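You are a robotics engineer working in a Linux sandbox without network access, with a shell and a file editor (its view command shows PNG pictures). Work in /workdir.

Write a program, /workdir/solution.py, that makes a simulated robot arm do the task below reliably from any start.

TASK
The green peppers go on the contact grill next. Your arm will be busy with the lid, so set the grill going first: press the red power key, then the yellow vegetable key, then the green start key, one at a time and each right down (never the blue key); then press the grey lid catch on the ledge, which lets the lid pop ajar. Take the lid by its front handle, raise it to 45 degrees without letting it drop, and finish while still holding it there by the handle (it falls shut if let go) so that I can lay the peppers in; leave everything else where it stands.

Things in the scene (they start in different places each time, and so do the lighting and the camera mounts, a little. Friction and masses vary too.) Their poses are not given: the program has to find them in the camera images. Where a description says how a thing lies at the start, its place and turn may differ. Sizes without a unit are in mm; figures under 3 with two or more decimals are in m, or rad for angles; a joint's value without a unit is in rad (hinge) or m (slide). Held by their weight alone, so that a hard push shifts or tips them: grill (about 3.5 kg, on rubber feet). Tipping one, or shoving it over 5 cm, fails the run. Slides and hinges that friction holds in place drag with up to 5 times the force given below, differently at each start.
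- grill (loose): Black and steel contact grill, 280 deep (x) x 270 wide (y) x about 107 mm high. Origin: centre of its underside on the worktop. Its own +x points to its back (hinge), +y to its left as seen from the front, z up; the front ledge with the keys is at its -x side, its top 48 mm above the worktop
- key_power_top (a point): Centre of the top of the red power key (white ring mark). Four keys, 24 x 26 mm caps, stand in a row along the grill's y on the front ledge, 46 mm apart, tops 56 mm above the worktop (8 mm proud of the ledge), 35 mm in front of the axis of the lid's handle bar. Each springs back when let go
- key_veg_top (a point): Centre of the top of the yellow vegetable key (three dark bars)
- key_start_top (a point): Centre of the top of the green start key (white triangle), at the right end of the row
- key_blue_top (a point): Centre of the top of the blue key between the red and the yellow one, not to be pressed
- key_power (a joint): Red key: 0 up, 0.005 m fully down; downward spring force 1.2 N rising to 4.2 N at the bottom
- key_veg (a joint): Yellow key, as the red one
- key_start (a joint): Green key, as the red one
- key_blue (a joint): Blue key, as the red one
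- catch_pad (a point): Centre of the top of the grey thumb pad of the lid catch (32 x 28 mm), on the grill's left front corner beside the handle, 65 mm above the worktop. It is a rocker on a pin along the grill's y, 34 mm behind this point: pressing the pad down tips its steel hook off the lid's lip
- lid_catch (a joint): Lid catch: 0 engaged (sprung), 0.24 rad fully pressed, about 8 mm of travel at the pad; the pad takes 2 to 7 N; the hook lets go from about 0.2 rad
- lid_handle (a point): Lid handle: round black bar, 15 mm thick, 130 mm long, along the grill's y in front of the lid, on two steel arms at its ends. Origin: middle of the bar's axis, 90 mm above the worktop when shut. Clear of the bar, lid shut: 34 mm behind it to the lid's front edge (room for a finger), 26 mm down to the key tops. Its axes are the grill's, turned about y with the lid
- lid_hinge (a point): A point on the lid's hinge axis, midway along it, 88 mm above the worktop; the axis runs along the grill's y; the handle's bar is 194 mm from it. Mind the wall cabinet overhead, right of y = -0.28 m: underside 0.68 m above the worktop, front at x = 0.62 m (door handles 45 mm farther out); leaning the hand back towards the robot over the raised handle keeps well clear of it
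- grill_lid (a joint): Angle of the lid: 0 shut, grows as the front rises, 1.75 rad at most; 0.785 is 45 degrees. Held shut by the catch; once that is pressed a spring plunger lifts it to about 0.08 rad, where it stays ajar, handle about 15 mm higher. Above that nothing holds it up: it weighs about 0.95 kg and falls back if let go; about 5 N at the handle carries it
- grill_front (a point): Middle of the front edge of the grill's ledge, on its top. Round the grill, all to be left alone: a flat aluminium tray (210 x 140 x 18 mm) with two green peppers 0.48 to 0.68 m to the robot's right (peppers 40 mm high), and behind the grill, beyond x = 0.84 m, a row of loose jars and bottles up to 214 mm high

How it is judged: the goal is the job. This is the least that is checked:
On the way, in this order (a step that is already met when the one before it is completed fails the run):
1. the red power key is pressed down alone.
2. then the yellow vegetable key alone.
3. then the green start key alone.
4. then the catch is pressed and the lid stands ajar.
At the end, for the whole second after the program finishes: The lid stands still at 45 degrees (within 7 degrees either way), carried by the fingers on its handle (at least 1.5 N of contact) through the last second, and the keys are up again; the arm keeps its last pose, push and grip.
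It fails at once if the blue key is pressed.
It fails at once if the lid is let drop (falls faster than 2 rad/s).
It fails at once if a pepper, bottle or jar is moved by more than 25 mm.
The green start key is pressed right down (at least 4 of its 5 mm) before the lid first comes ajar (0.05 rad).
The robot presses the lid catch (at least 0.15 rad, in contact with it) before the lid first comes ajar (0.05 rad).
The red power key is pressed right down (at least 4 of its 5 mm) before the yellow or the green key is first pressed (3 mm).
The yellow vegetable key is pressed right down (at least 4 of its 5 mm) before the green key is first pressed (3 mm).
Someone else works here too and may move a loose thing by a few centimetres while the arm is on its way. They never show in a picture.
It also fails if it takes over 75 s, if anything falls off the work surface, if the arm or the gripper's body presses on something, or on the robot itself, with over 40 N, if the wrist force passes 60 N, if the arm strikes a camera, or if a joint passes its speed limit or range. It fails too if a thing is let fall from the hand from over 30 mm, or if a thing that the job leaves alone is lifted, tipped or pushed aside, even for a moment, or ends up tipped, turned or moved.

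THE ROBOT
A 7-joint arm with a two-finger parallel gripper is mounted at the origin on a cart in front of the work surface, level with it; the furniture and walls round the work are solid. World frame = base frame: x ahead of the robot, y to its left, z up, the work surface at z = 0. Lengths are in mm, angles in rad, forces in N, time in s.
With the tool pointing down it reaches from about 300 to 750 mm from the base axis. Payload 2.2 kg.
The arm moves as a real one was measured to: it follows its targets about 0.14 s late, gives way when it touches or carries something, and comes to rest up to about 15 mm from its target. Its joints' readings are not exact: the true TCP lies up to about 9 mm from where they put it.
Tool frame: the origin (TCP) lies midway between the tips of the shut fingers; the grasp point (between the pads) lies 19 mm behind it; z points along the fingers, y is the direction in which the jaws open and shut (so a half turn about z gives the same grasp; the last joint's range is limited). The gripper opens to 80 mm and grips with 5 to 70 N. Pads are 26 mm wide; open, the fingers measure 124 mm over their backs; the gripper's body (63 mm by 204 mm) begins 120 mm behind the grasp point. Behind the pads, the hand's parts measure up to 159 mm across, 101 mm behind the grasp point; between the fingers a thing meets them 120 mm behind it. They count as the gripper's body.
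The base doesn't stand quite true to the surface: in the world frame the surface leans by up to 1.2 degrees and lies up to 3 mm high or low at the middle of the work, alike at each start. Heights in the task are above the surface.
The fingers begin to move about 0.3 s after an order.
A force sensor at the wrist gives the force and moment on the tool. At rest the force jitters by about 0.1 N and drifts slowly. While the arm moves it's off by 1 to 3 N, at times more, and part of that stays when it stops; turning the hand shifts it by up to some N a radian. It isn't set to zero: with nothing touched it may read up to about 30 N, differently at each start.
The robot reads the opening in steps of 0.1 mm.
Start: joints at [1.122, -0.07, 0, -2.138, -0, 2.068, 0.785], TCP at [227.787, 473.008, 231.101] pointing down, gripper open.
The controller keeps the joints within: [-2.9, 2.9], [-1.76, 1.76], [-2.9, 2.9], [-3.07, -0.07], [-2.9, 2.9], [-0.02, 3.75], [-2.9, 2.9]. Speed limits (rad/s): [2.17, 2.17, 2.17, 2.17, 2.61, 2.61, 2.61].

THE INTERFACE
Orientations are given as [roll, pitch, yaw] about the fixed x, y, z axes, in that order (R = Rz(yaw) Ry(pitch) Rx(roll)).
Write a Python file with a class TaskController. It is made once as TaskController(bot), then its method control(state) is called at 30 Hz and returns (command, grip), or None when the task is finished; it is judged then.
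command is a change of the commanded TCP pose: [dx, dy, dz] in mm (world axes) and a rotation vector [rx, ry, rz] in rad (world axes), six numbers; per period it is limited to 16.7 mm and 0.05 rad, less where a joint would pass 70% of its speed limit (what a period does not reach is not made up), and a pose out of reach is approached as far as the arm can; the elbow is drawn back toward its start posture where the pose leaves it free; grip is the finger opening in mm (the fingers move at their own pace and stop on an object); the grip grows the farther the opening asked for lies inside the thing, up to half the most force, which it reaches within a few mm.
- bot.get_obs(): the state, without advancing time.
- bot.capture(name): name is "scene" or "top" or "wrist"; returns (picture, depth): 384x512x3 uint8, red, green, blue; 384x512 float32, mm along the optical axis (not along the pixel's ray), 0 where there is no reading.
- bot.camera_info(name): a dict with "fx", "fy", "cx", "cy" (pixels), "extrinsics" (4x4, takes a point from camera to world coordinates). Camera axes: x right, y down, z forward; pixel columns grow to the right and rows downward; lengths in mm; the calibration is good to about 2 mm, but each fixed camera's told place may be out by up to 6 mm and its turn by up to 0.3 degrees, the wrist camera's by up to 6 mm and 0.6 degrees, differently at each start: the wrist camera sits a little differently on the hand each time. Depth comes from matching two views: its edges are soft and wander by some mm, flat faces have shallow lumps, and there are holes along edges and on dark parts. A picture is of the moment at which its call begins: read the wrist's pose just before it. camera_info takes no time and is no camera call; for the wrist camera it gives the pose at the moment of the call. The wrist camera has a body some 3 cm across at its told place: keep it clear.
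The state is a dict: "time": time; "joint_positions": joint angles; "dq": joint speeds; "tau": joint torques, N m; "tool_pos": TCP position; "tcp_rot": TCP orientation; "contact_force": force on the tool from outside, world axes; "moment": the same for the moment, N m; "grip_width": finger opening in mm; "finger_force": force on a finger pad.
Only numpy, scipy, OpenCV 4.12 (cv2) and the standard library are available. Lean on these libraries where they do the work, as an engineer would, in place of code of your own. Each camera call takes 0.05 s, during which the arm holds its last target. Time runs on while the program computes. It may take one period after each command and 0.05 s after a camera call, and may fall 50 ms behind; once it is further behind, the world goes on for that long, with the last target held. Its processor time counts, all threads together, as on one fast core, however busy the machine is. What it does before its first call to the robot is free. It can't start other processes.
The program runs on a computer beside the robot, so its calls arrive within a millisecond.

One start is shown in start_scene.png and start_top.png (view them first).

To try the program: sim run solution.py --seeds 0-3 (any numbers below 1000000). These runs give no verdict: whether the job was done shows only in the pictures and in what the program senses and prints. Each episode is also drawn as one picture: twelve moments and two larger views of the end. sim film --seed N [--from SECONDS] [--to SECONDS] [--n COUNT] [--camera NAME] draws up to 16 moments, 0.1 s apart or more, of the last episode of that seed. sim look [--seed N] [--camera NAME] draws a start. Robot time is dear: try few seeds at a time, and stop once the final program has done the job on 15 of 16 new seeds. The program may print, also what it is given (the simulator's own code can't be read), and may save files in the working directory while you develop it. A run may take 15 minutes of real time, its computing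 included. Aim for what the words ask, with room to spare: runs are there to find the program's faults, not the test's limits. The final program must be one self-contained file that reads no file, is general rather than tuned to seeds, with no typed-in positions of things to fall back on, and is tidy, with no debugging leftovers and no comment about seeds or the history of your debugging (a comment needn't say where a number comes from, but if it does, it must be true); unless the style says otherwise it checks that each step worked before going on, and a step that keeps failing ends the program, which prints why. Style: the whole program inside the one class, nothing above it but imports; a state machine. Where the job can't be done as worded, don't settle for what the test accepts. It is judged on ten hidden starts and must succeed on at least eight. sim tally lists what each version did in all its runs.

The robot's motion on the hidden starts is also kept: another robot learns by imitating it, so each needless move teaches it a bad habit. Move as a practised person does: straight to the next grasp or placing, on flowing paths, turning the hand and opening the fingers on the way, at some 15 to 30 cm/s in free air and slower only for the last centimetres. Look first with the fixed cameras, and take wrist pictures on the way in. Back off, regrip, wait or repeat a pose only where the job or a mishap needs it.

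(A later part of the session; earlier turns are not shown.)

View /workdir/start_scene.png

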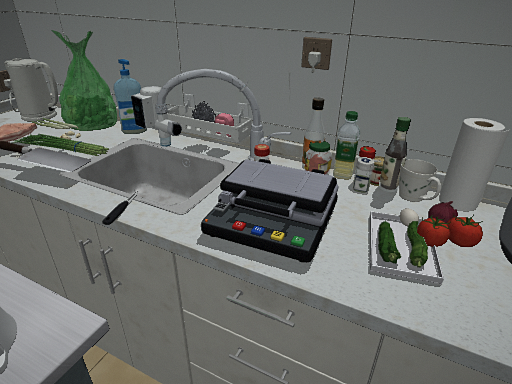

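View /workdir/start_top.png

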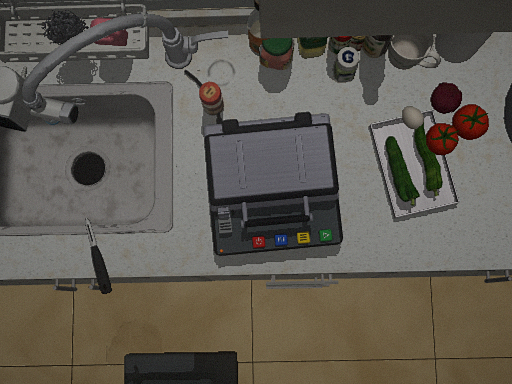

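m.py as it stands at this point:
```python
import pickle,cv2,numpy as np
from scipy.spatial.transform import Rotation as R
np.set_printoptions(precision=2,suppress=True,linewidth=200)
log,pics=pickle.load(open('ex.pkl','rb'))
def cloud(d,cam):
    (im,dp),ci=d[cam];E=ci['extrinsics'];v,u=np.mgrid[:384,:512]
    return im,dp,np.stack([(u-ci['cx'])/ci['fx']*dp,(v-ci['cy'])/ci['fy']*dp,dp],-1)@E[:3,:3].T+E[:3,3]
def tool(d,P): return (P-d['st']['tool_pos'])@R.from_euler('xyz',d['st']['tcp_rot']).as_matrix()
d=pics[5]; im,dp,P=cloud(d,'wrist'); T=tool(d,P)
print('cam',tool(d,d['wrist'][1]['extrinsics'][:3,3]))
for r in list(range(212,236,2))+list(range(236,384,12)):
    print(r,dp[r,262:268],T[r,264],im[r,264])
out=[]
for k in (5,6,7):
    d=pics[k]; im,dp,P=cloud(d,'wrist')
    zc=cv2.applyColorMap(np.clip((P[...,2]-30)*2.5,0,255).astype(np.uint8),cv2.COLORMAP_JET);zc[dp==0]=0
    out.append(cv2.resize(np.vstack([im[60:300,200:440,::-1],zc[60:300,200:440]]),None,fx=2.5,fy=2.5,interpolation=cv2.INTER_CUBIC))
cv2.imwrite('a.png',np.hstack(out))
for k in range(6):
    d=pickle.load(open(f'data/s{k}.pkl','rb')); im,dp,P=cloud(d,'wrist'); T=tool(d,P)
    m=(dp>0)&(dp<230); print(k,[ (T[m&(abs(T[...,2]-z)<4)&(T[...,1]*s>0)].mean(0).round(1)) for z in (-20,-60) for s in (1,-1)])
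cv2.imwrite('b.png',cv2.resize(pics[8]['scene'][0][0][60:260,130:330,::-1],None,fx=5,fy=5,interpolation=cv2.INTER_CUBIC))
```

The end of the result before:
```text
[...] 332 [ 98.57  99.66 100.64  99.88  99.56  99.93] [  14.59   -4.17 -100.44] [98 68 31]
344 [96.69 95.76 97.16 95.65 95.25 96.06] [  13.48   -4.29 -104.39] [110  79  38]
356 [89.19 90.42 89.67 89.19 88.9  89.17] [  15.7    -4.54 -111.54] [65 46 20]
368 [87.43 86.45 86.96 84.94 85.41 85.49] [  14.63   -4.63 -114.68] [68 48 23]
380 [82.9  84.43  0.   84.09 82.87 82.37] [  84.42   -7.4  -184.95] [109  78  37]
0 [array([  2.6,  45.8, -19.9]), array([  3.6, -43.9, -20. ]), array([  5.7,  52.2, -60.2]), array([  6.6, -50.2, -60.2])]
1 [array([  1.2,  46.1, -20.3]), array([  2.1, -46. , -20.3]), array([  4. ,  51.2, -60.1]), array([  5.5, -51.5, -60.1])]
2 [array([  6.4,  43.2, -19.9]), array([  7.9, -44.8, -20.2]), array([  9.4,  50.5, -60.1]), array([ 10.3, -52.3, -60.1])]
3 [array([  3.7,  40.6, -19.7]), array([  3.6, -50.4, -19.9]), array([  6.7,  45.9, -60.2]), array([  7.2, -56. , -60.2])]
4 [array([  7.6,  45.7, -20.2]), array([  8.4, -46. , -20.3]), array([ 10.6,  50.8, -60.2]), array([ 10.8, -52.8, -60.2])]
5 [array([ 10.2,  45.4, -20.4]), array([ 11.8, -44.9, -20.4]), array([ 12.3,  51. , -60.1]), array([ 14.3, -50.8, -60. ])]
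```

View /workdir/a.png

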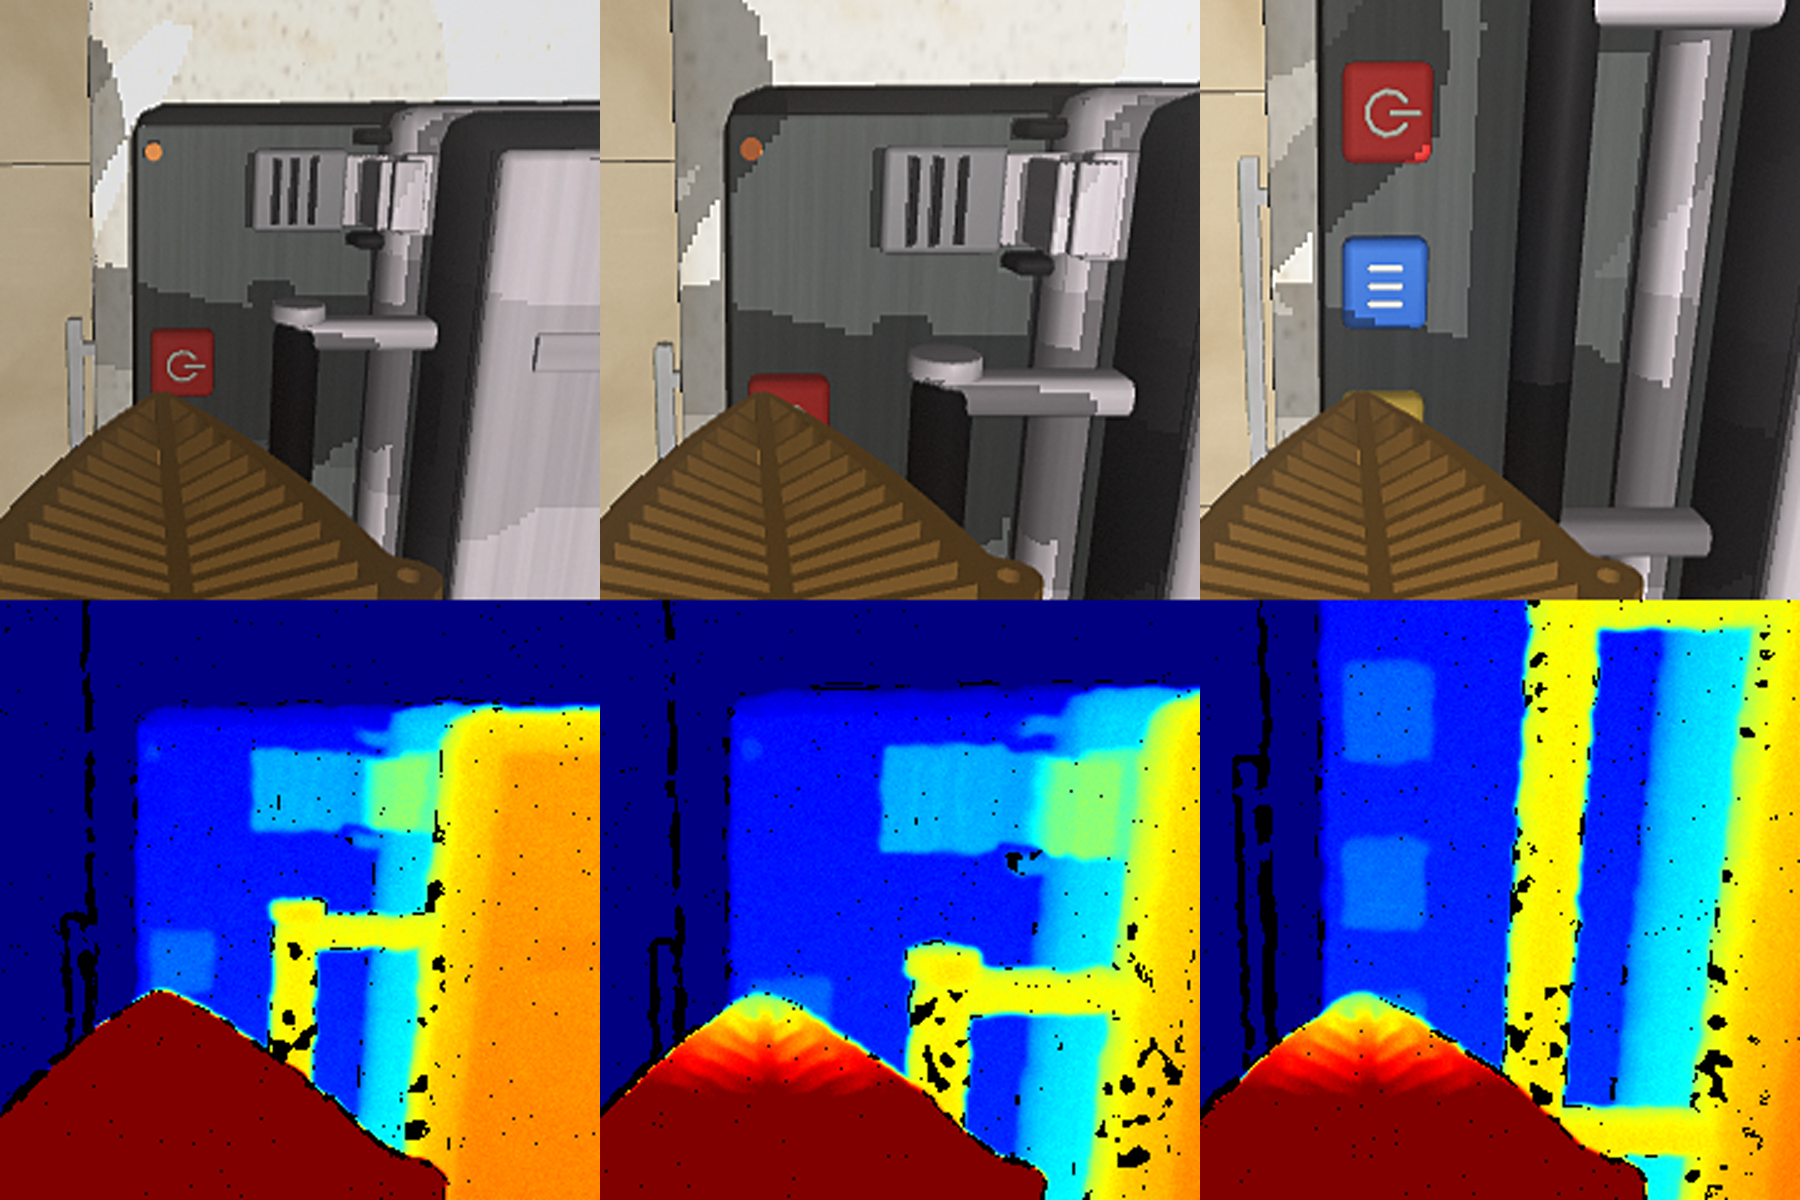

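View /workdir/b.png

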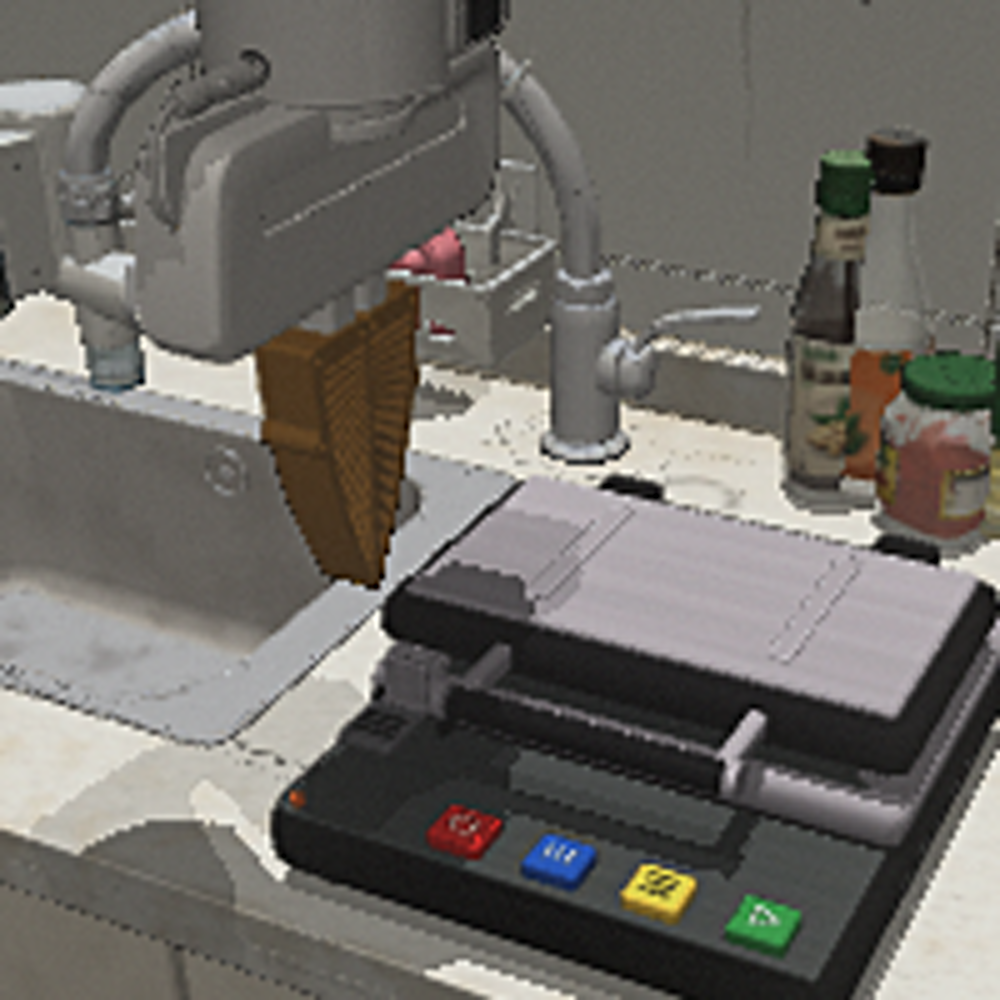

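```bash
cd /workdir; cat > m2.py <<'E'
exec(open('m.py').read().split("d=pics[5]")[0])
def blob(im,P,dp,c,w):
    hsv=cv2.cvtColor(im,cv2.COLOR_RGB2HSV).astype(int);h,s,v=hsv[...,0],hsv[...,1],hsv[...,2]
    m=(abs((h-c+90)%180-90)<=w)&(s>110)&(v>45)&(dp>205)&(P[...,2]>40)
    return P[m]
def box(Q): return (np.percentile(Q,1,0)+np.percentile(Q,99,0))/2, np.percentile(Q,99,0)-np.percentile(Q,1,0), np.median(Q[:,2]),len(Q)
for k in (5,6,7,8):
    d=pics[k]; im,dp,P=cloud(d,'wrist'); T=tool(d,P); print(k,d['st']['tool_pos'])
    for n,c,w in(('r',0,6),('b',110,12)):
        Q=blob(im,P,dp,c,w); Q=Q[Q[:,1]<-220]
        if len(Q)>20: print(n,*box(Q))
    x,y,z=P[...,0],P[...,1],P[...,2]; ok=(dp>0)&((T[...,2]>8)|(abs(T[...,1])>34)|(T[...,0]>22))
    Q=P[ok&(x<480)&(x>420)&(y>-215)&(y<-165)&(z>59)&(z<70)]
    if len(Q)>50:
        Q=Q[Q[:,0]<Q[:,0].min()+28]; print('pad',*box(Q))
    Q=P[ok&(x<468)&(x>420)&(y>-340)&(y<-255)&(z>80)&(z<110)]
    if len(Q)>50: print('bar',*box(Q),np.percentile(Q[:,2],90))
    for lo,hi in((-260,-220),(-390,-340)):
        Q=P[ok&(x<480)&(x>468)&(y>lo)&(y<hi)&(z>85)&(z<110)]
        if len(Q)>20: print('arm',*box(Q))
    if k==6:
      for xx in range(430,520,4):
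        Q=P[ok&(abs(x-xx)<2)&(abs(y+192)<8)]; print(xx,len(Q) and np.percentile(Q[:,2],90).round(1),end='; ')
d=pics[5]; im,dp,P=cloud(d,'wrist'); T=tool(d,P)
for z in range(0,-110,-8):
    m=(dp>0)&(abs(T[...,2]-z)<2)&(abs(T[...,0]-14)<5); print(z,np.percentile(T[m][:,1],[1,99]),T[m].mean(0),np.median(T[m][:,0]))
E
python3 m2.py
```

```text
5 [ 407.94 -255.03  150.57]
r [ 418.04 -264.37   62.65] [23.62 26.68 33.01] 52.66394240926746 619
pad [ 455.61 -198.62   60.68] [26.88 24.59  3.23] 60.49438633809302 913
bar [ 444.15 -272.32   90.59] [34.81 34.17 20.02] 94.18309311978933 453 95.8827335269221
arm [ 473.97 -241.14   89.94] [11.82  9.92  9.1 ] 92.67498823916063 180
6 [ 410.28 -258.51   83.85]
r [ 418.08 -255.21   59.72] [23.47 11.14 28.26] 52.283333291821094 392
pad [ 455.7  -197.68   60.76] [26.87 25.53  3.34] 60.560684968739395 1679
bar [ 454.03 -265.59   93.24] [16.88 20.6  25.09] 94.21980433667518 346 96.0183819917944
arm [ 474.05 -240.79   90.06] [11.67 11.12  9.3 ] 92.81208189623828 335
430 45.0; 434 44.9; 438 45.1; 442 60.4; 446 61.0; 450 61.7; 454 61.8; 458 61.3; 462 61.8; 466 61.0; 470 61.1; 474 60.2; 478 80.2; 482 82.5; 486 82.9; 490 83.0; 494 91.9; 498 97.3; 502 99.2; 506 102.9; 510 104.2; 514 104.3; 518 104.2; 7 [ 410.3  -346.14   83.41]
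r [ 416.94 -263.79   50.73] [23.09 24.76  6.29] 52.149400920596364 1056
b [ 417.06 -309.16   51.27] [23.36 25.06  7.44] 53.21970552746775 1106
pad [ 454.31 -208.93   60.47] [27.26  6.93  2.89] 60.06121755369698 578
bar [ 452.4  -296.87   89.74] [15.43 82.41 13.86] 94.14363397578393 3585 95.70211131357253
arm [ 474.02 -240.78   89.74] [11.79  9.53  8.33] 92.17930401257058 465
arm [ 474.03 -366.7    92.45] [11.6  15.39 12.67] 94.6579257098401 353
8 [ 447.24 -198.35  145.43]
pad [ 453.18 -198.99   62.49] [20.09 24.73  6.2 ] 61.65156336606012 608
0 [-6.76 10.12] [13.99 -0.13 -0.69] 14.385737039801494
-8 [-12.19  12.53] [14.1  -0.58 -7.83] 14.343038249917425
-16 [-18.5   17.15] [ 13.74  -0.5  -15.87] 13.960141319692653
-24 [-16.61  18.25] [ 13.98  -0.23 -23.93] 14.269489149953937
-32 [-19.71  21.28] [ 14.23  -0.99 -32.13] 14.441060315630462
-40 [-22.5   23.95] [ 14.29   0.93 -40.16] 14.364297160249354
-48 [-27.56  27.41] [ 14.36  -0.34 -48.16] 14.427083299991825
-56 [-29.51  28.69] [ 14.6    0.58 -56.05] 14.702841123482802
-64 [-31.36  30.53] [ 14.69  -1.24 -63.94] 14.830666763459709
-72 [-34.9   33.86] [ 14.76  -0.88 -72.02] 14.873269739409462
-80 [-38.87  38.18] [ 14.84   0.13 -80.08] 15.004181120221032
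-88 [-36.07  35.35] [ 14.85  -0.57 -88.01] 14.989680352846255
-96 [-37.13  36.43] [ 14.89  -0.68 -95.8 ] 15.014352611452512
-104 [-38.13  36.98] [  14.93   -0.34 -104.66] 15.077512973867911
```

```bash
cd /workdir; cat > m3.py <<'E'
exec(open('m.py').read().split("d=pics[5]")[0])
# finger calibration on the open fingers
for k in range(6):
    d=pickle.load(open(f'data/s{k}.pkl','rb')); im,dp,P=cloud(d,'wrist'); T=tool(d,P)[(dp>0)&(dp<230)]
    T0=T; T=T[(T[:,2]>-60)&(T[:,2]<-10)]
    o=[]
    for s in(1,-1):
        F=T[T[:,1]*s>0]; face=np.median(F[F[:,1]*s>np.median(F[:,1]*s)+2][:,0]); I=F[(F[:,0]<face-4)&(F[:,0]>face-22)]
        A=T0[(T0[:,1]*s>0)&(T0[:,0]<face-3)&(T0[:,0]>face-22)]
        o+=[face,np.median(I[:,1]),len(I),np.percentile(A[:,2],99)]
    print(k,np.array(o),(o[1]+o[5])/2)
# lag model
t=np.array([l['time'] for l in log]);c=np.array([l['cmd'][:3] for l in log]);p=np.array([l['tool_pos'] for l in log])
tt=np.arange(0,9,.002); idx=np.clip(np.searchsorted(t,tt+1e-6),0,len(t)-1)
tc=t-1/30; idx=np.clip(np.searchsorted(tc,tt+1e-6)-1,0,len(t)-1); C=c[idx]
from scipy.signal import lfilter
for dl in(0,.03,.06,.09,.12):
  r=[]
  for tau in(.02,.05,.08,.11,.14,.17):
    a=.002/tau; Y=lfilter([a],[1,a-1],C-C[0],axis=0)+C[0]
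    e=np.array([np.interp(t-dl,tt,Y[:,i]) for i in range(3)]).T-p
    r.append((e.std(),np.diff(e,axis=0).std()))
  print(dl,np.array(r).T.ravel())
def fk(q):
    a=[0,0,0,82.5,-82.5,0,88];dd=[333,0,316,0,384,0,0];al=np.pi/2*np.array([0,-1,1,1,-1,1,1]);T=np.eye(4);o=[]
    for i in range(7):
        A=np.eye(4);A[:3,:3]=R.from_euler('XZ',[al[i],q[i]]).as_matrix();A[:3,3]=[a[i],-dd[i]*np.sin(al[i]),dd[i]*np.cos(al[i])];T=T@A;o.append(T[:3,3])
    return np.array(o)
print(fk(log[0]['joint_positions']),log[0]['tool_pos'])
E
python3 m3.py
```

```text
0 [   9.37   41.1  1032.     -5.52    9.54  -38.91  618.     -5.26] 1.0956295824009992
1 [  7.61  40.36 976.     0.19   8.54 -40.06 694.     2.44] 0.15315030878570468
2 [ 12.93  39.38 993.    -6.35  13.3  -40.39 665.    -4.01] -0.5047604605471641
3 [ 10.39  35.22 883.    -0.91  10.13 -44.71 747.     2.44] -4.744747207779152
4 [ 14.2   39.52 977.     1.88  14.02 -40.63 691.     7.75] -0.5542836453340882
5 [  16.43   40.86 1025.     -3.44   17.48  -39.13  660.      1.19] 0.8667342964324583
0 [15.52 12.87 10.24  7.81  5.85  4.86  1.32  1.13  0.92  0.76  0.66  0.61]
0.03 [12.92 10.22  7.75  5.73  4.71  5.22  1.39  1.01  0.77  0.62  0.55  0.54]
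0.06 [10.34  7.76  5.68  4.61  5.14  6.85  1.09  0.75  0.56  0.48  0.47  0.51]
0.09 [7.91 5.69 4.57 5.1  6.84 9.07 0.9  0.61 0.48 0.45 0.5  0.58]
0.12 [ 5.79  4.58  5.1   6.86  9.13 11.57  0.82  0.57  0.5   0.53  0.6   0.69]
[[  0.     0.   333.  ]
 [  0.     0.   333.  ]
 [ -9.49 -19.7  648.24]
 [ 26.28  54.43 653.95]
 [190.02 393.83 543.23]
 [190.02 393.83 543.23]
 [228.26 473.08 543.2 ]] [228.2  473.01 230.9 ]
```

```bash
cd /workdir; cat > solution.py <<'E'
"""Start the contact grill, release its lid and hold the lid open at 45 degrees."""
from itertools import combinations

import cv2
import numpy as np
from scipy.interpolate import BSpline
from scipy.spatial.transform import Rotation, Slerp


class TaskController:
    """State machine: locate -> (travel -> press) x 4 -> travel -> grip -> lift -> hold.

    The grill is found by its four coloured keys. The wrist camera, zeroed on the fingers,
    places it relative to the hand; the scene camera notices when someone shifts it.
    Grill frame: origin level with the key tops, where the key row crosses the grill's
    middle; x to the back, y to the left, z up. A pose is (x, y, z, yaw). Units: mm, rad, N, s.
    """

    # The grill, in its own frame.
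    SPOTS = {
        "red": np.array([0.0, 42.0, 0.0]),
        "blue": np.array([0.0, -4.0, 0.0]),
        "yellow": np.array([0.0, -50.0, 0.0]),
        "green": np.array([0.0, -96.0, 0.0]),
        "catch": np.array([39.0, 108.0, 9.0]),
    }
    KEY_HUES = {"red": (0, 7), "blue": (110, 12), "yellow": (28, 7), "green": (67, 14)}
    KEY_HEIGHT = 56.0
    KEY_TRAVEL = 5.0
    CATCH_TRAVEL = 8.0
    HINGE = np.array([229.0, 0.0, 32.0])
    SHUT_BAR = np.array([35.0, 0.0, 34.0])
    BAR_RADIUS = 7.5
    AJAR = 0.08
    OPEN = np.pi / 4
    ORDER = ("red", "yellow", "green", "catch", "handle")

    # The hand. It leans back so that the wedge of the fingers clears the handle and the lid.
    LEAN = np.radians(24.0)
    FINAL_LEAN = np.radians(12.0)
    GRASP_DEPTH = 21.0
    PAD_HALF_WIDTH = 13.0
    HANDLE_OPENING = 38.0

    # Motion.
    PERIOD = 1 / 30
    CAMERA_TIME = 0.05
    ARM_DELAY = 0.09
    ARM_LAG = 0.08
    TRIM_GAIN = 3.5
    TRIM_LIMIT = 25.0
    FAR_SPEED = 290.0
    NEAR_SPEED = 200.0
    PRESS_SPEED = 35.0
    ACCELERATION = 700.0
    HOVER = 10.0
    KEY_FORCE = 9.0
    CATCH_FORCE = 12.0
    BUMP_FORCE = 25.0
    LIFT_TIME = 1.8
    MAX_TRIES = 3
    TIME_LIMIT = 70.0

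    def __init__(self, bot):
        self.bot = bot
        self.obs = bot.get_obs()
        self.now = self.entered = self.obs["time"]
        self.state = "locate"
        self.step = 0
        self.failures = {}
        self.opening = 80.0

        self.grill = None             # best estimate of the grill's pose
        self.frame = None             # the same, smoothed, for steering
        self.scene_pose = None        # the grill's pose as the scene camera last placed it
        self.scene_bias = np.zeros(4)
        self.wrist_shift = np.zeros(3)
        self.wrist_fixed = False
        self.touch_offset = None      # felt height of the keys less their seen height
        self.bar = None               # the handle's axis as seen, in the grill frame
        self.next_look = 0.0
        self.last_camera = "scene"

        self.ref = self.obs["tool_pos"].copy()
        self.ref_rot = Rotation.from_euler("xyz", self.obs["tcp_rot"])
        self.sent, self.sent_rot = self.ref.copy(), self.ref_rot
        self.expected = self.ref.copy()
        self.history = [(self.now, *self.ref)]
        self.trim = np.zeros(3)
        self.trim_axes = np.eye(3)
        self.forces = [self.obs["contact_force"]]
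        self.force_zero = self.forces[0]

    # ------------------------------------------------------------------ main loop

    def control(self, state):
        self.obs = state
        self.forces = self.forces[-7:] + [state["contact_force"]]
        if self.state == "travel" and state["time"] >= self.next_look:
            self.look()
        previous, self.now = self.now, self.bot.get_obs()["time"]
        self.dt = self.now - previous
        if self.frame is not None:
            self.frame += (self.grill - self.frame) * min(1.0, self.dt / 0.15)
        if self.now > self.TIME_LIMIT:
            self.stop("out of time")
        if self.state != "finished":
            getattr(self, self.state)()
        if self.state == "finished":
            return None
        return self.command(), self.opening

    def enter(self, state):
        self.state, self.entered = state, self.now

    def stop(self, reason):
        print(f"Stopped: {reason}")
        self.enter("finished")

    def may_retry(self, reason):
        """Count a failure of the present step; stop the program if it keeps failing."""
        self.failures[self.step] = self.failures.get(self.step, 0) + 1
        if self.failures[self.step] >= self.MAX_TRIES:
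            self.stop(reason)
            return False
        print(f"Trying again: {reason}")
        return True

    @property
    def target(self):
        return self.ORDER[self.step]

    @property
    def elapsed(self):
        return self.now - self.entered

    # ------------------------------------------------------------------ states

    def locate(self):
        """Find the grill with the fixed cameras and zero the wrist camera on the fingers."""
        top = self.fit_grill(self.find_keys(*self.view("top")), 3)
        self.scene_pose = self.fit_grill(self.find_keys(*self.view("scene")), 3)
        if self.scene_pose is None:
            self.may_retry("the grill's keys are not to be seen")
            return
        if not self.zero_wrist_camera():
            self.may_retry("the wrist camera does not show the fingers")
            return
        self.grill = self.scene_pose.copy() if top is None else (top + self.scene_pose) / 2
        self.scene_bias = self.grill - self.scene_pose
        self.frame = self.grill.copy()
        self.now = self.bot.get_obs()["time"]
        self.next_look = self.now + 1.2
        end = self.hover_point()
        self.start_travel([end + [0, 150, 130], end + [0, 5, 120], end + [0, 0, 50], end],
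                          self.FAR_SPEED)

    def travel(self):
        """Follow the planned curve to the next thing to press, or to the handle."""
        # A target that must last through a camera call is set half that call further on.
        lead = self.CAMERA_TIME / 2 if self.now + self.PERIOD >= self.next_look else 0.0
        clock = self.elapsed + self.PERIOD + lead
        offset = np.array([np.interp(clock, self.times, axis) for axis in self.offsets.T])
        self.ref = self.to_world(self.goal()) + offset
        turned = self.ease(clock / (0.8 * self.times[-1]))
        self.ref_rot = Slerp([0, 1], Rotation.concatenate(
            [self.start_rot, self.hand_rotation(self.LEAN)]))(turned)
        self.trim_axes = np.eye(3)

        remaining = self.times[-1] - clock
        if self.target == "handle":
            self.opening = self.HANDLE_OPENING
        elif remaining < 1.3 or self.step > 0:
            self.opening = 0.0

        if self.elapsed > 0.6 and np.linalg.norm(self.force()) > self.BUMP_FORCE:
            self.start_again(f"bumped into something on the way to the {self.target}")
        elif self.target == "handle":
            self.arrive_at_handle(remaining)
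        elif remaining <= 0:
            self.arrive_over_spot(-remaining)

    def arrive_over_spot(self, waited):
        miss = self.to_grill(self.obs["tool_pos"]) - self.SPOTS[self.target]
        if not self.wrist_fixed:
            self.start_again("the wrist camera has not seen the keys")
        elif np.hypot(*miss[:2]) < 5.0 and self.obs["grip_width"] < 6.0:
            self.force_zero = np.mean(self.forces, axis=0)
            self.depth = 0.0
            self.firm_since = None
            self.enter("press")
        elif waited > 2.0:
            self.start_again(f"the hand does not settle over the {self.target}")

    def arrive_at_handle(self, remaining):
        if self.bar is not None and self.lid_angle(self.bar) < self.AJAR / 2:
            self.step = self.ORDER.index("catch")
            self.start_again("the lid is still shut")
        elif remaining < 0.1:
            miss = self.to_grill(self.obs["tool_pos"]) - self.goal()
            across = abs(miss @ [np.cos(self.LEAN), 0, np.sin(self.LEAN)])
            if self.bar is not None and across < 4.0 and np.linalg.norm(miss) < 12.0:
                print("The lid is ajar")
                self.enter("grip")
            elif remaining < -1.5:
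                self.start_again("the handle is not between the fingers")

    def press(self):
        """Go straight down until the key or the catch is felt to stand on its stop."""
        catch = self.target == "catch"
        travel = self.CATCH_TRAVEL if catch else self.KEY_TRAVEL
        wanted = self.CATCH_FORCE if catch else self.KEY_FORCE
        tip = self.to_grill(self.obs["tool_pos"]) - self.SPOTS[self.target]
        past_stop = -travel - tip[2]
        tolerance = 12.0 if self.touch_offset is None else 5.0
        push = self.force()[2]

        if self.firm_since is None and push > wanted:
            self.firm_since = self.now
        if self.firm_since is None:
            self.depth += self.PRESS_SPEED * self.dt
        self.ref = self.to_world(self.hover_point() - [0, 0, self.depth])
        self.trim_axes = np.diag([1.0, 1.0, 0.0]) if push < 2.0 else np.zeros((3, 3))

        if past_stop > tolerance or self.elapsed > 3.0:
            self.start_again(f"felt no stop under the {self.target}")
        elif self.firm_since is not None and self.now - self.firm_since > 0.12:
            if past_stop < -tolerance or np.abs(tip[:2]).max() > 10.0:
                self.start_again(f"the fingers stopped short of or beside the {self.target}")
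                return
            if self.touch_offset is None:
                self.touch_offset = -past_stop
                self.grill[2] -= past_stop
            print(f"Pressed the {self.target}" + ("" if catch else " key"))
            self.step += 1
            self.start_hop()

    def grip(self):
        """Shut the fingers on the handle's bar and check that it is there."""
        self.ref = self.to_world(self.goal())
        self.opening = 0.0
        width = self.obs["grip_width"]
        if width < 22.0:
            self.trim_axes = np.zeros((3, 3))
        if 9.0 < width < 22.0 and self.obs["finger_force"] > 12.0:
            self.lift_from = self.lid_angle(self.bar)
            self.enter("lift")
        elif width <= 9.0 or self.elapsed > 2.0:
            self.start_again("the fingers did not close on the handle")

    def lift(self):
        """Carry the handle along its arc, giving way along the lid."""
        share = self.ease(self.elapsed / self.LIFT_TIME)
        angle = self.lift_from + share * (self.OPEN - self.lift_from)
        lean = self.LEAN + share * (self.FINAL_LEAN - self.LEAN)
        bar = self.HINGE + Rotation.from_euler("y", angle - self.lift_from).apply(
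            self.bar - self.HINGE)
        self.ref = self.to_world(bar + self.grasp_offset(lean))
        self.ref_rot = self.hand_rotation(lean)
        tangent = Rotation.from_euler("z", self.frame[3]).apply([np.sin(angle), 0, np.cos(angle)])
        self.trim_axes = np.outer(tangent, tangent)
        if self.obs["grip_width"] < 9.0:
            self.stop("the handle slipped out of the fingers")
        elif self.elapsed > self.LIFT_TIME + 0.2:
            self.enter("hold")

    def hold(self):
        """Let the lid come to rest and check the result."""
        self.trim_axes = np.zeros((3, 3))
        if self.elapsed < 0.3:
            return
        angle = self.lid_angle(
            self.to_grill(self.obs["tool_pos"]) - self.grasp_offset(self.FINAL_LEAN))
        if self.obs["grip_width"] < 9.0 or self.obs["finger_force"] < 3.0:
            self.stop("the handle is no longer held")
        elif abs(angle - self.OPEN) > np.radians(5.0):
            self.stop(f"the lid came to rest at {np.degrees(angle):.0f} degrees")
        else:
            print(f"Holding the lid at {np.degrees(angle):.1f} degrees")
            self.enter("finished")

    # ------------------------------------------------------------------ paths

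    def hover_point(self):
        return self.SPOTS[self.target] + [0, 0, self.HOVER]

    def goal(self):
        """Where the present travel ends, in the grill frame."""
        if self.target != "handle":
            return self.hover_point()
        ajar = self.HINGE + Rotation.from_euler("y", self.AJAR).apply(self.SHUT_BAR - self.HINGE)
        return (ajar if self.bar is None else self.bar) + self.grasp_offset(self.LEAN)

    def start_hop(self):
        """Rise from what has just been pressed and curve over to the next thing."""
        self.ref[2] = self.expected[2] = self.obs["tool_pos"][2]
        self.history = [(self.now, *self.ref)]
        self.bar = None
        here, end = self.to_grill(self.ref), self.goal()
        if self.target == "handle":
            points = [here + [-3, 0, 50], here + [-12, -5, 92], end + [-22, 10, 68],
                      end + [-11, 0, 26], end]
        elif self.target == "catch":
            points = [here + [0, 0, 40], here + [-8, 50, 42], end + [-48, -25, 22],
                      end + [-12, 4, 26], end + [0, 0, 14], end]
        else:
            points = [here + [0, 0, 28], here + [0, -12, 40], end + [0, 8, 24],
                      end + [0, 0, 12], end]
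        self.next_look = self.now + 0.3
        self.start_travel(points, self.NEAR_SPEED)

    def start_again(self, reason):
        """Rise clear of the grill, where the cameras see it, and come down anew."""
        if not self.may_retry(reason):
            return
        self.ref = self.obs["tool_pos"].copy()
        self.expected = self.ref.copy()
        self.history = [(self.now, *self.ref)]
        self.bar = None
        here, end = self.to_grill(self.ref), self.goal()
        above = max(here[2] + 20, 130.0)
        self.start_travel([here + [-15, 0, 40], [here[0] - 30, here[1], above],
                           [end[0] - 30, end[1] - 15, above], end + [-10, 0, 45], end],
                          self.NEAR_SPEED)

    def start_travel(self, points, top_speed):
        """Time a spline from the present pose through control points in the grill frame."""
        control = np.array([self.ref] + [self.to_world(point) for point in points])
        knots = np.r_[[0] * 3, np.linspace(0, 1, len(control) - 2), [1] * 3]
        spline = BSpline(knots, control, 3)
        u = np.linspace(0, 1, 150)
        path, first, second = spline(u), spline(u, 1), spline(u, 2)
        bend = np.linalg.norm(np.cross(first, second), axis=1) / np.linalg.norm(first, axis=1) ** 3
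        run = np.r_[0, np.cumsum(np.linalg.norm(np.diff(path, axis=0), axis=1))]

        squared = np.minimum(top_speed ** 2, 1.5 * self.ACCELERATION / (bend + 1e-9))
        squared[0] = self.PRESS_SPEED ** 2
        squared[-1] = 0.0 if self.target == "handle" else self.PRESS_SPEED ** 2
        gain = 2 * self.ACCELERATION * run
        squared = np.minimum.accumulate(squared - gain) + gain
        loss = 0.6 * gain
        squared = np.minimum.accumulate((squared + loss)[::-1])[::-1] - loss
        speed = np.sqrt(np.maximum(squared, 0.0))

        self.times = np.r_[0, np.cumsum(2 * np.diff(run) / (speed[:-1] + speed[1:]))]
        self.offsets = path - path[-1]
        self.start_rot = self.ref_rot
        self.enter("travel")

    def command(self):
        """Step towards the reference, trimming out the arm's standing error."""
        self.history = self.history[-9:] + [(self.now, *self.ref)]
        past = np.array(self.history)
        then = self.now - self.ARM_DELAY - self.PERIOD / 2
        delayed = np.array([np.interp(then, past[:, 0], axis) for axis in past[:, 1:].T])
        self.expected += (delayed - self.expected) * (1 - np.exp(-self.dt / self.ARM_LAG))
        error = self.trim_axes @ (self.expected - self.bot.get_obs()["tool_pos"])
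        self.trim = self.limit(self.trim + self.TRIM_GAIN * self.dt * error, self.TRIM_LIMIT)

        move = self.limit(self.ref + self.trim - self.sent, 16.0)
        turn = self.limit((self.ref_rot * self.sent_rot.inv()).as_rotvec(), 0.04)
        self.sent = self.sent + move
        self.sent_rot = Rotation.from_rotvec(turn) * self.sent_rot
        return np.r_[move, turn]

    def force(self):
        return self.obs["contact_force"] - self.force_zero

    # ------------------------------------------------------------------ vision

    def look(self):
        """Take a picture on the move, with the wrist and the scene camera in turn."""
        distance = np.linalg.norm(self.to_grill(self.obs["tool_pos"]) - self.goal())
        near = distance < 270.0
        if near and self.last_camera == "scene":
            self.last_camera = "wrist"
            self.look_from_wrist()
        else:
            self.last_camera = "scene"
            self.look_from_scene()
        self.next_look = self.obs["time"] + (0.24 if near else 0.6)

    def look_from_scene(self):
        """Follow the grill if it has been shifted; otherwise learn this camera's error."""
        keys = self.find_keys(*self.view("scene"))
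        pose = self.fit_grill(keys, 2, near=self.scene_pose)
        if pose is None:
            return
        middle = (self.SPOTS["blue"] + self.SPOTS["yellow"]) / 2
        shift = self.to_world(middle, pose) - self.to_world(middle, self.scene_pose)
        if np.hypot(*shift[:2]) > 6.0:
            print("The grill has been moved; following it")
            pose[2] = self.scene_pose[2]
            self.scene_pose = pose
            self.grill = pose + self.scene_bias
        else:
            self.scene_bias = self.grill - self.scene_pose

    def look_from_wrist(self):
        """Place the keys, or the handle's bar, relative to the hand."""
        picture, cloud = self.view("wrist")
        if self.target == "handle":
            self.find_bar(cloud)
            return
        keys = self.find_keys(picture, cloud, whole_only=True)
        pose = self.fit_grill(keys, 1, near=self.grill)
        if pose is not None:
            if self.touch_offset is not None:
                pose[2] = self.grill[2]
            self.grill = pose
            self.wrist_fixed = True

    def view(self, camera):
        """A picture and the world point of each of its pixels (NaN without a reading)."""
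        self.hand_pos = self.bot.get_obs()["tool_pos"]
        self.hand_rot = Rotation.from_euler("xyz", self.bot.get_obs()["tcp_rot"])
        info = self.bot.camera_info(camera)
        picture, depth = self.bot.capture(camera)
        pose = np.array(info["extrinsics"])[:3]
        if camera == "wrist":
            pose[:, 3] += self.hand_rot.apply(self.wrist_shift)
        depth = np.where(depth > 0, depth, np.nan).astype(np.float32)
        x = ((np.arange(depth.shape[1]) - info["cx"]) / info["fx"]).astype(np.float32)
        y = ((np.arange(depth.shape[0]) - info["cy"]) / info["fy"]).astype(np.float32)
        return picture, cv2.transform(cv2.merge([depth * x, depth * y[:, None], depth]), pose)

    def to_hand(self, points):
        return (points - self.hand_pos) @ self.hand_rot.as_matrix()

    def zero_wrist_camera(self):
        """Measure the wrist camera's misplacement on the flat faces of the open fingers."""
        points = self.to_hand(self.view("wrist")[1][::2, ::2].reshape(-1, 3))
        points = points[(np.abs(points - [0, 0, -35]) < [30, 90, 25]).all(axis=1)]
        edges = []
        for side in (1, -1):
            finger = points[points[:, 1] * side > 0]
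            if len(finger) < 100:
                return False
            outer = finger[:, 1] * side > np.median(finger[:, 1] * side) + 2
            flank = np.median(finger[outer, 0])
            pad = finger[np.abs(finger[:, 0] - flank + self.PAD_HALF_WIDTH) < 9]
            edges.append([flank - self.PAD_HALF_WIDTH, np.median(pad[:, 1]), 0.0])
        error = np.mean(edges, axis=0)
        if not np.linalg.norm(error) < 15.0:
            return False
        self.wrist_shift = -error
        return True

    def find_keys(self, picture, cloud, whole_only=False):
        """List (colour, centre) for each patch with a key's colour, height and size."""
        hue, saturation, value = cv2.split(cv2.cvtColor(picture, cv2.COLOR_RGB2HSV))
        vivid = (saturation > 100) & (value > 35)
        vivid &= ~(np.abs(cloud[..., 2] - self.KEY_HEIGHT) > 25.0)
        keys = []
        for colour, (centre, spread) in self.KEY_HUES.items():
            matches = np.abs((np.arange(256) - centre + 90) % 180 - 90) <= spread
            mask = cv2.LUT(hue, matches.astype(np.uint8)) & vivid
            contours, _ = cv2.findContours(mask, cv2.RETR_EXTERNAL, cv2.CHAIN_APPROX_SIMPLE)
            for contour in contours:
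                if not 30 < cv2.contourArea(contour) < 4000:
                    continue
                x, y, width, height = cv2.boundingRect(contour)
                patch = np.zeros((height, width), np.uint8)
                cv2.fillConvexPoly(patch, cv2.convexHull(contour) - np.int32([x, y]), 1)
                points = cloud[y:y + height, x:x + width][patch > 0]
                points = points[np.isfinite(points[:, 2])]
                if len(points) < 25:
                    continue
                top = np.median(points[:, 2])
                points = np.ascontiguousarray(points[np.abs(points[:, 2] - top) < 8.0, :2])
                middle, size, _ = cv2.minAreaRect(points)
                if whole_only:
                    filled = cv2.contourArea(cv2.convexHull(points)) > 0.85 * size[0] * size[1]
                    if filled and 21.5 < min(size) and max(size) < 31.0:
                        keys.append((colour, np.array([*middle, top])))
                elif 17.0 < min(size) and max(size) < 42.0:
                    keys.append((colour, np.array([*points.mean(axis=0), top])))
        return keys

    def fit_grill(self, keys, least, near=None):
        """The grill's pose from the largest set of patches that lie as its keys do."""
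        if near is not None:
            keys = [(colour, point) for colour, point in keys
                    if np.linalg.norm(point - self.to_world(self.SPOTS[colour], near)) < 80.0]
        for count in range(4, least - 1, -1):
            for group in combinations(keys, count):
                if len({colour for colour, _ in group}) < count:
                    continue
                model = np.array([self.SPOTS[colour] for colour, _ in group])
                seen = np.array([point for _, point in group])
                row = (model[:, 1] - model[:, 1].mean()) @ seen
                long_row = np.ptp(model[:, 1]) > 60.0
                yaw = np.arctan2(-row[0], row[1]) if long_row else near[3]
                origins = seen - Rotation.from_euler("z", yaw).apply(model)
                origin = origins.mean(axis=0)
                if np.abs(origins - origin)[:, :2].max() < 3.5:
                    return np.r_[origin, yaw]
        return None

    def find_bar(self, cloud):
        """Fit the axis of the handle's bar to the points on its upper side."""
        world = cloud[::2, ::2].reshape(-1, 3)
        points = self.to_grill(world)
        inside = (np.abs(points - self.SHUT_BAR - [0, 0, 12]) < [20, 52, 22]).all(axis=1)
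        hand = self.to_hand(world[inside])
        finger = (np.abs(hand[:, 0]) < 20) & (hand[:, 2] < 10)
        section = points[inside][~finger][:, [0, 2]]
        if len(section) < 40:
            return
        centre = np.median(section, axis=0) - [0, self.BAR_RADIUS]
        for _ in range(8):
            spokes = section - centre
            length = np.linalg.norm(spokes, axis=1)
            good = np.abs(length - self.BAR_RADIUS) < 4.0
            if good.sum() < 30:
                return
            centre += np.linalg.lstsq(spokes[good] / length[good, None],
                                      length[good] - self.BAR_RADIUS, rcond=None)[0]
        self.bar = np.array([centre[0], 0.0, centre[1] + self.touch_offset])

    # ------------------------------------------------------------------ geometry

    def to_world(self, point, pose=None):
        pose = self.frame if pose is None else pose
        return pose[:3] + Rotation.from_euler("z", pose[3]).apply(point)

    def to_grill(self, point):
        return (point - self.grill[:3]) @ Rotation.from_euler("z", self.grill[3]).as_matrix()

    def hand_rotation(self, lean):
        """Fingers down, jaws across the handle's bar, wrist leaning back towards the robot."""
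        return (Rotation.from_euler("ZY", [self.frame[3], -lean])
                * Rotation.from_euler("xyz", [np.pi, 0, np.pi / 2]))

    def grasp_offset(self, lean):
        return self.GRASP_DEPTH * np.array([np.sin(lean), 0, -np.cos(lean)])

    def lid_angle(self, bar):
        arm, shut = bar - self.HINGE, self.SHUT_BAR - self.HINGE
        return np.arctan2(arm[2], -arm[0]) - np.arctan2(shut[2], -shut[0])

    @staticmethod
    def ease(share):
        share = np.clip(share, 0.0, 1.0)
        return share * share * (3 - 2 * share)

    @staticmethod
    def limit(vector, length):
        return vector * min(1.0, length / (np.linalg.norm(vector) + 1e-12))
E
cat > off.py <<'E'
import pickle,numpy as np,time
from solution import TaskController as TC
np.set_printoptions(precision=2,suppress=True,linewidth=200)
class Bot:
    def __init__(s,d): s.d=d
    def get_obs(s): return s.d['st']
    def camera_info(s,n): return s.d[n][1]
    def capture(s,n): return s.d[n][0]
if __name__=='__main__':
  for k in range(6):
    d=pickle.load(open(f'data/s{k}.pkl','rb')); c=TC(Bot(d)); t=time.process_time(); c.control(d['st']); t=time.process_time()-t
    print(k,c.state,c.grill,c.scene_bias,c.wrist_shift,c.times[-1],len(c.find_keys(*c.view('top'))),len(c.find_keys(*c.view('scene'))),t)
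  d=pickle.load(open(f'data/s4.pkl','rb')); c=TC(Bot(d)); c.control(d['st'])
  for p in pickle.load(open('ex.pkl','rb'))[1][4:]:
    c.bot.d=p; t=time.process_time(); k=c.find_keys(*c.view('wrist'),True); print('w',k,c.fit_grill(k,1,c.grill),time.process_time()-t)
    if 'scene' in p: k=c.find_keys(*c.view('scene')); print('s',len(k),c.fit_grill(k,2,c.scene_pose),c.scene_pose)
    c.touch_offset=0; t=time.process_time();c.find_bar(c.view('wrist')[1]); print(c.bar,time.process_time()-t)
E
python3 off.py
```

```text
0 travel [ 483.   -259.38   52.63    0.09] [ 4.45  2.34 -4.48  0.01] [ 3.52 -1.11 -0.  ] 3.2698278848283504 4 4 0.026965192000000138
1 travel [ 429.1  -258.25   55.57   -0.23] [ 4.99 -0.53  3.26 -0.  ] [ 4.85 -0.16 -0.  ] 3.2535125651673718 4 4 0.022549295000000136
2 travel [ 439.2  -291.47   54.34    0.31] [ 3.07 -2.24 -1.4  -0.01] [-0.06  0.48 -0.  ] 3.316110869402349 5 4 0.016622291999999872
3 travel [ 466.53 -285.12   50.99    0.47] [-2.24  4.07 -1.57  0.01] [ 2.61  4.74 -0.  ] 3.328419787671957 4 4 0.02264262799999983
4 travel [ 412.56 -301.19   53.69   -0.  ] [ 0.46  0.95 -2.62 -0.01] [-1.2   0.57 -0.  ] 3.338693949885787 5 4 0.016640949999999988
5 travel [ 430.61 -291.33   52.54   -0.17] [-0.91 -0.24 -0.59 -0.  ] [-3.97 -0.86 -0.  ] 3.3509321264747958 4 4 0.01727533399999981
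w [] None 0.0062689730000000665
None 0.0035031530000000366
w [('red', array([ 418.82, -266.11,   52.77]))] [ 418.75 -308.11   52.77   -0.  ] 0.005486175000000149
s 4 [ 411.99 -302.25   56.05    0.01] [ 412.1  -302.13   56.31    0.  ]
[40.91  0.   33.82] 0.005904474000000048
w [] None 0.0045480539999998015
s 4 [ 412.02 -302.34   56.38   -0.  ] [ 412.1  -302.13   56.31    0.  ]
[40.91  0.   33.82] 0.002992253000000167
w [('red', array([ 418.02, -265.07,   52.25])), ('blue', array([ 417.59, -310.85,   53.27]))] [ 417.77 -306.96   52.76   -0.  ] 0.006450212000000066
s 4 [ 412.1  -302.32   56.21    0.  ] [ 412.1  -302.13   56.31    0.  ]
[39.8   0.   33.75] 0.00416279399999997
w [] None 0.0034993009999999547
s 4 [ 412.13 -302.22   56.32    0.  ] [ 412.1  -302.13   56.31    0.  ]
[39.8   0.   33.75] 0.0027135820000001587
```

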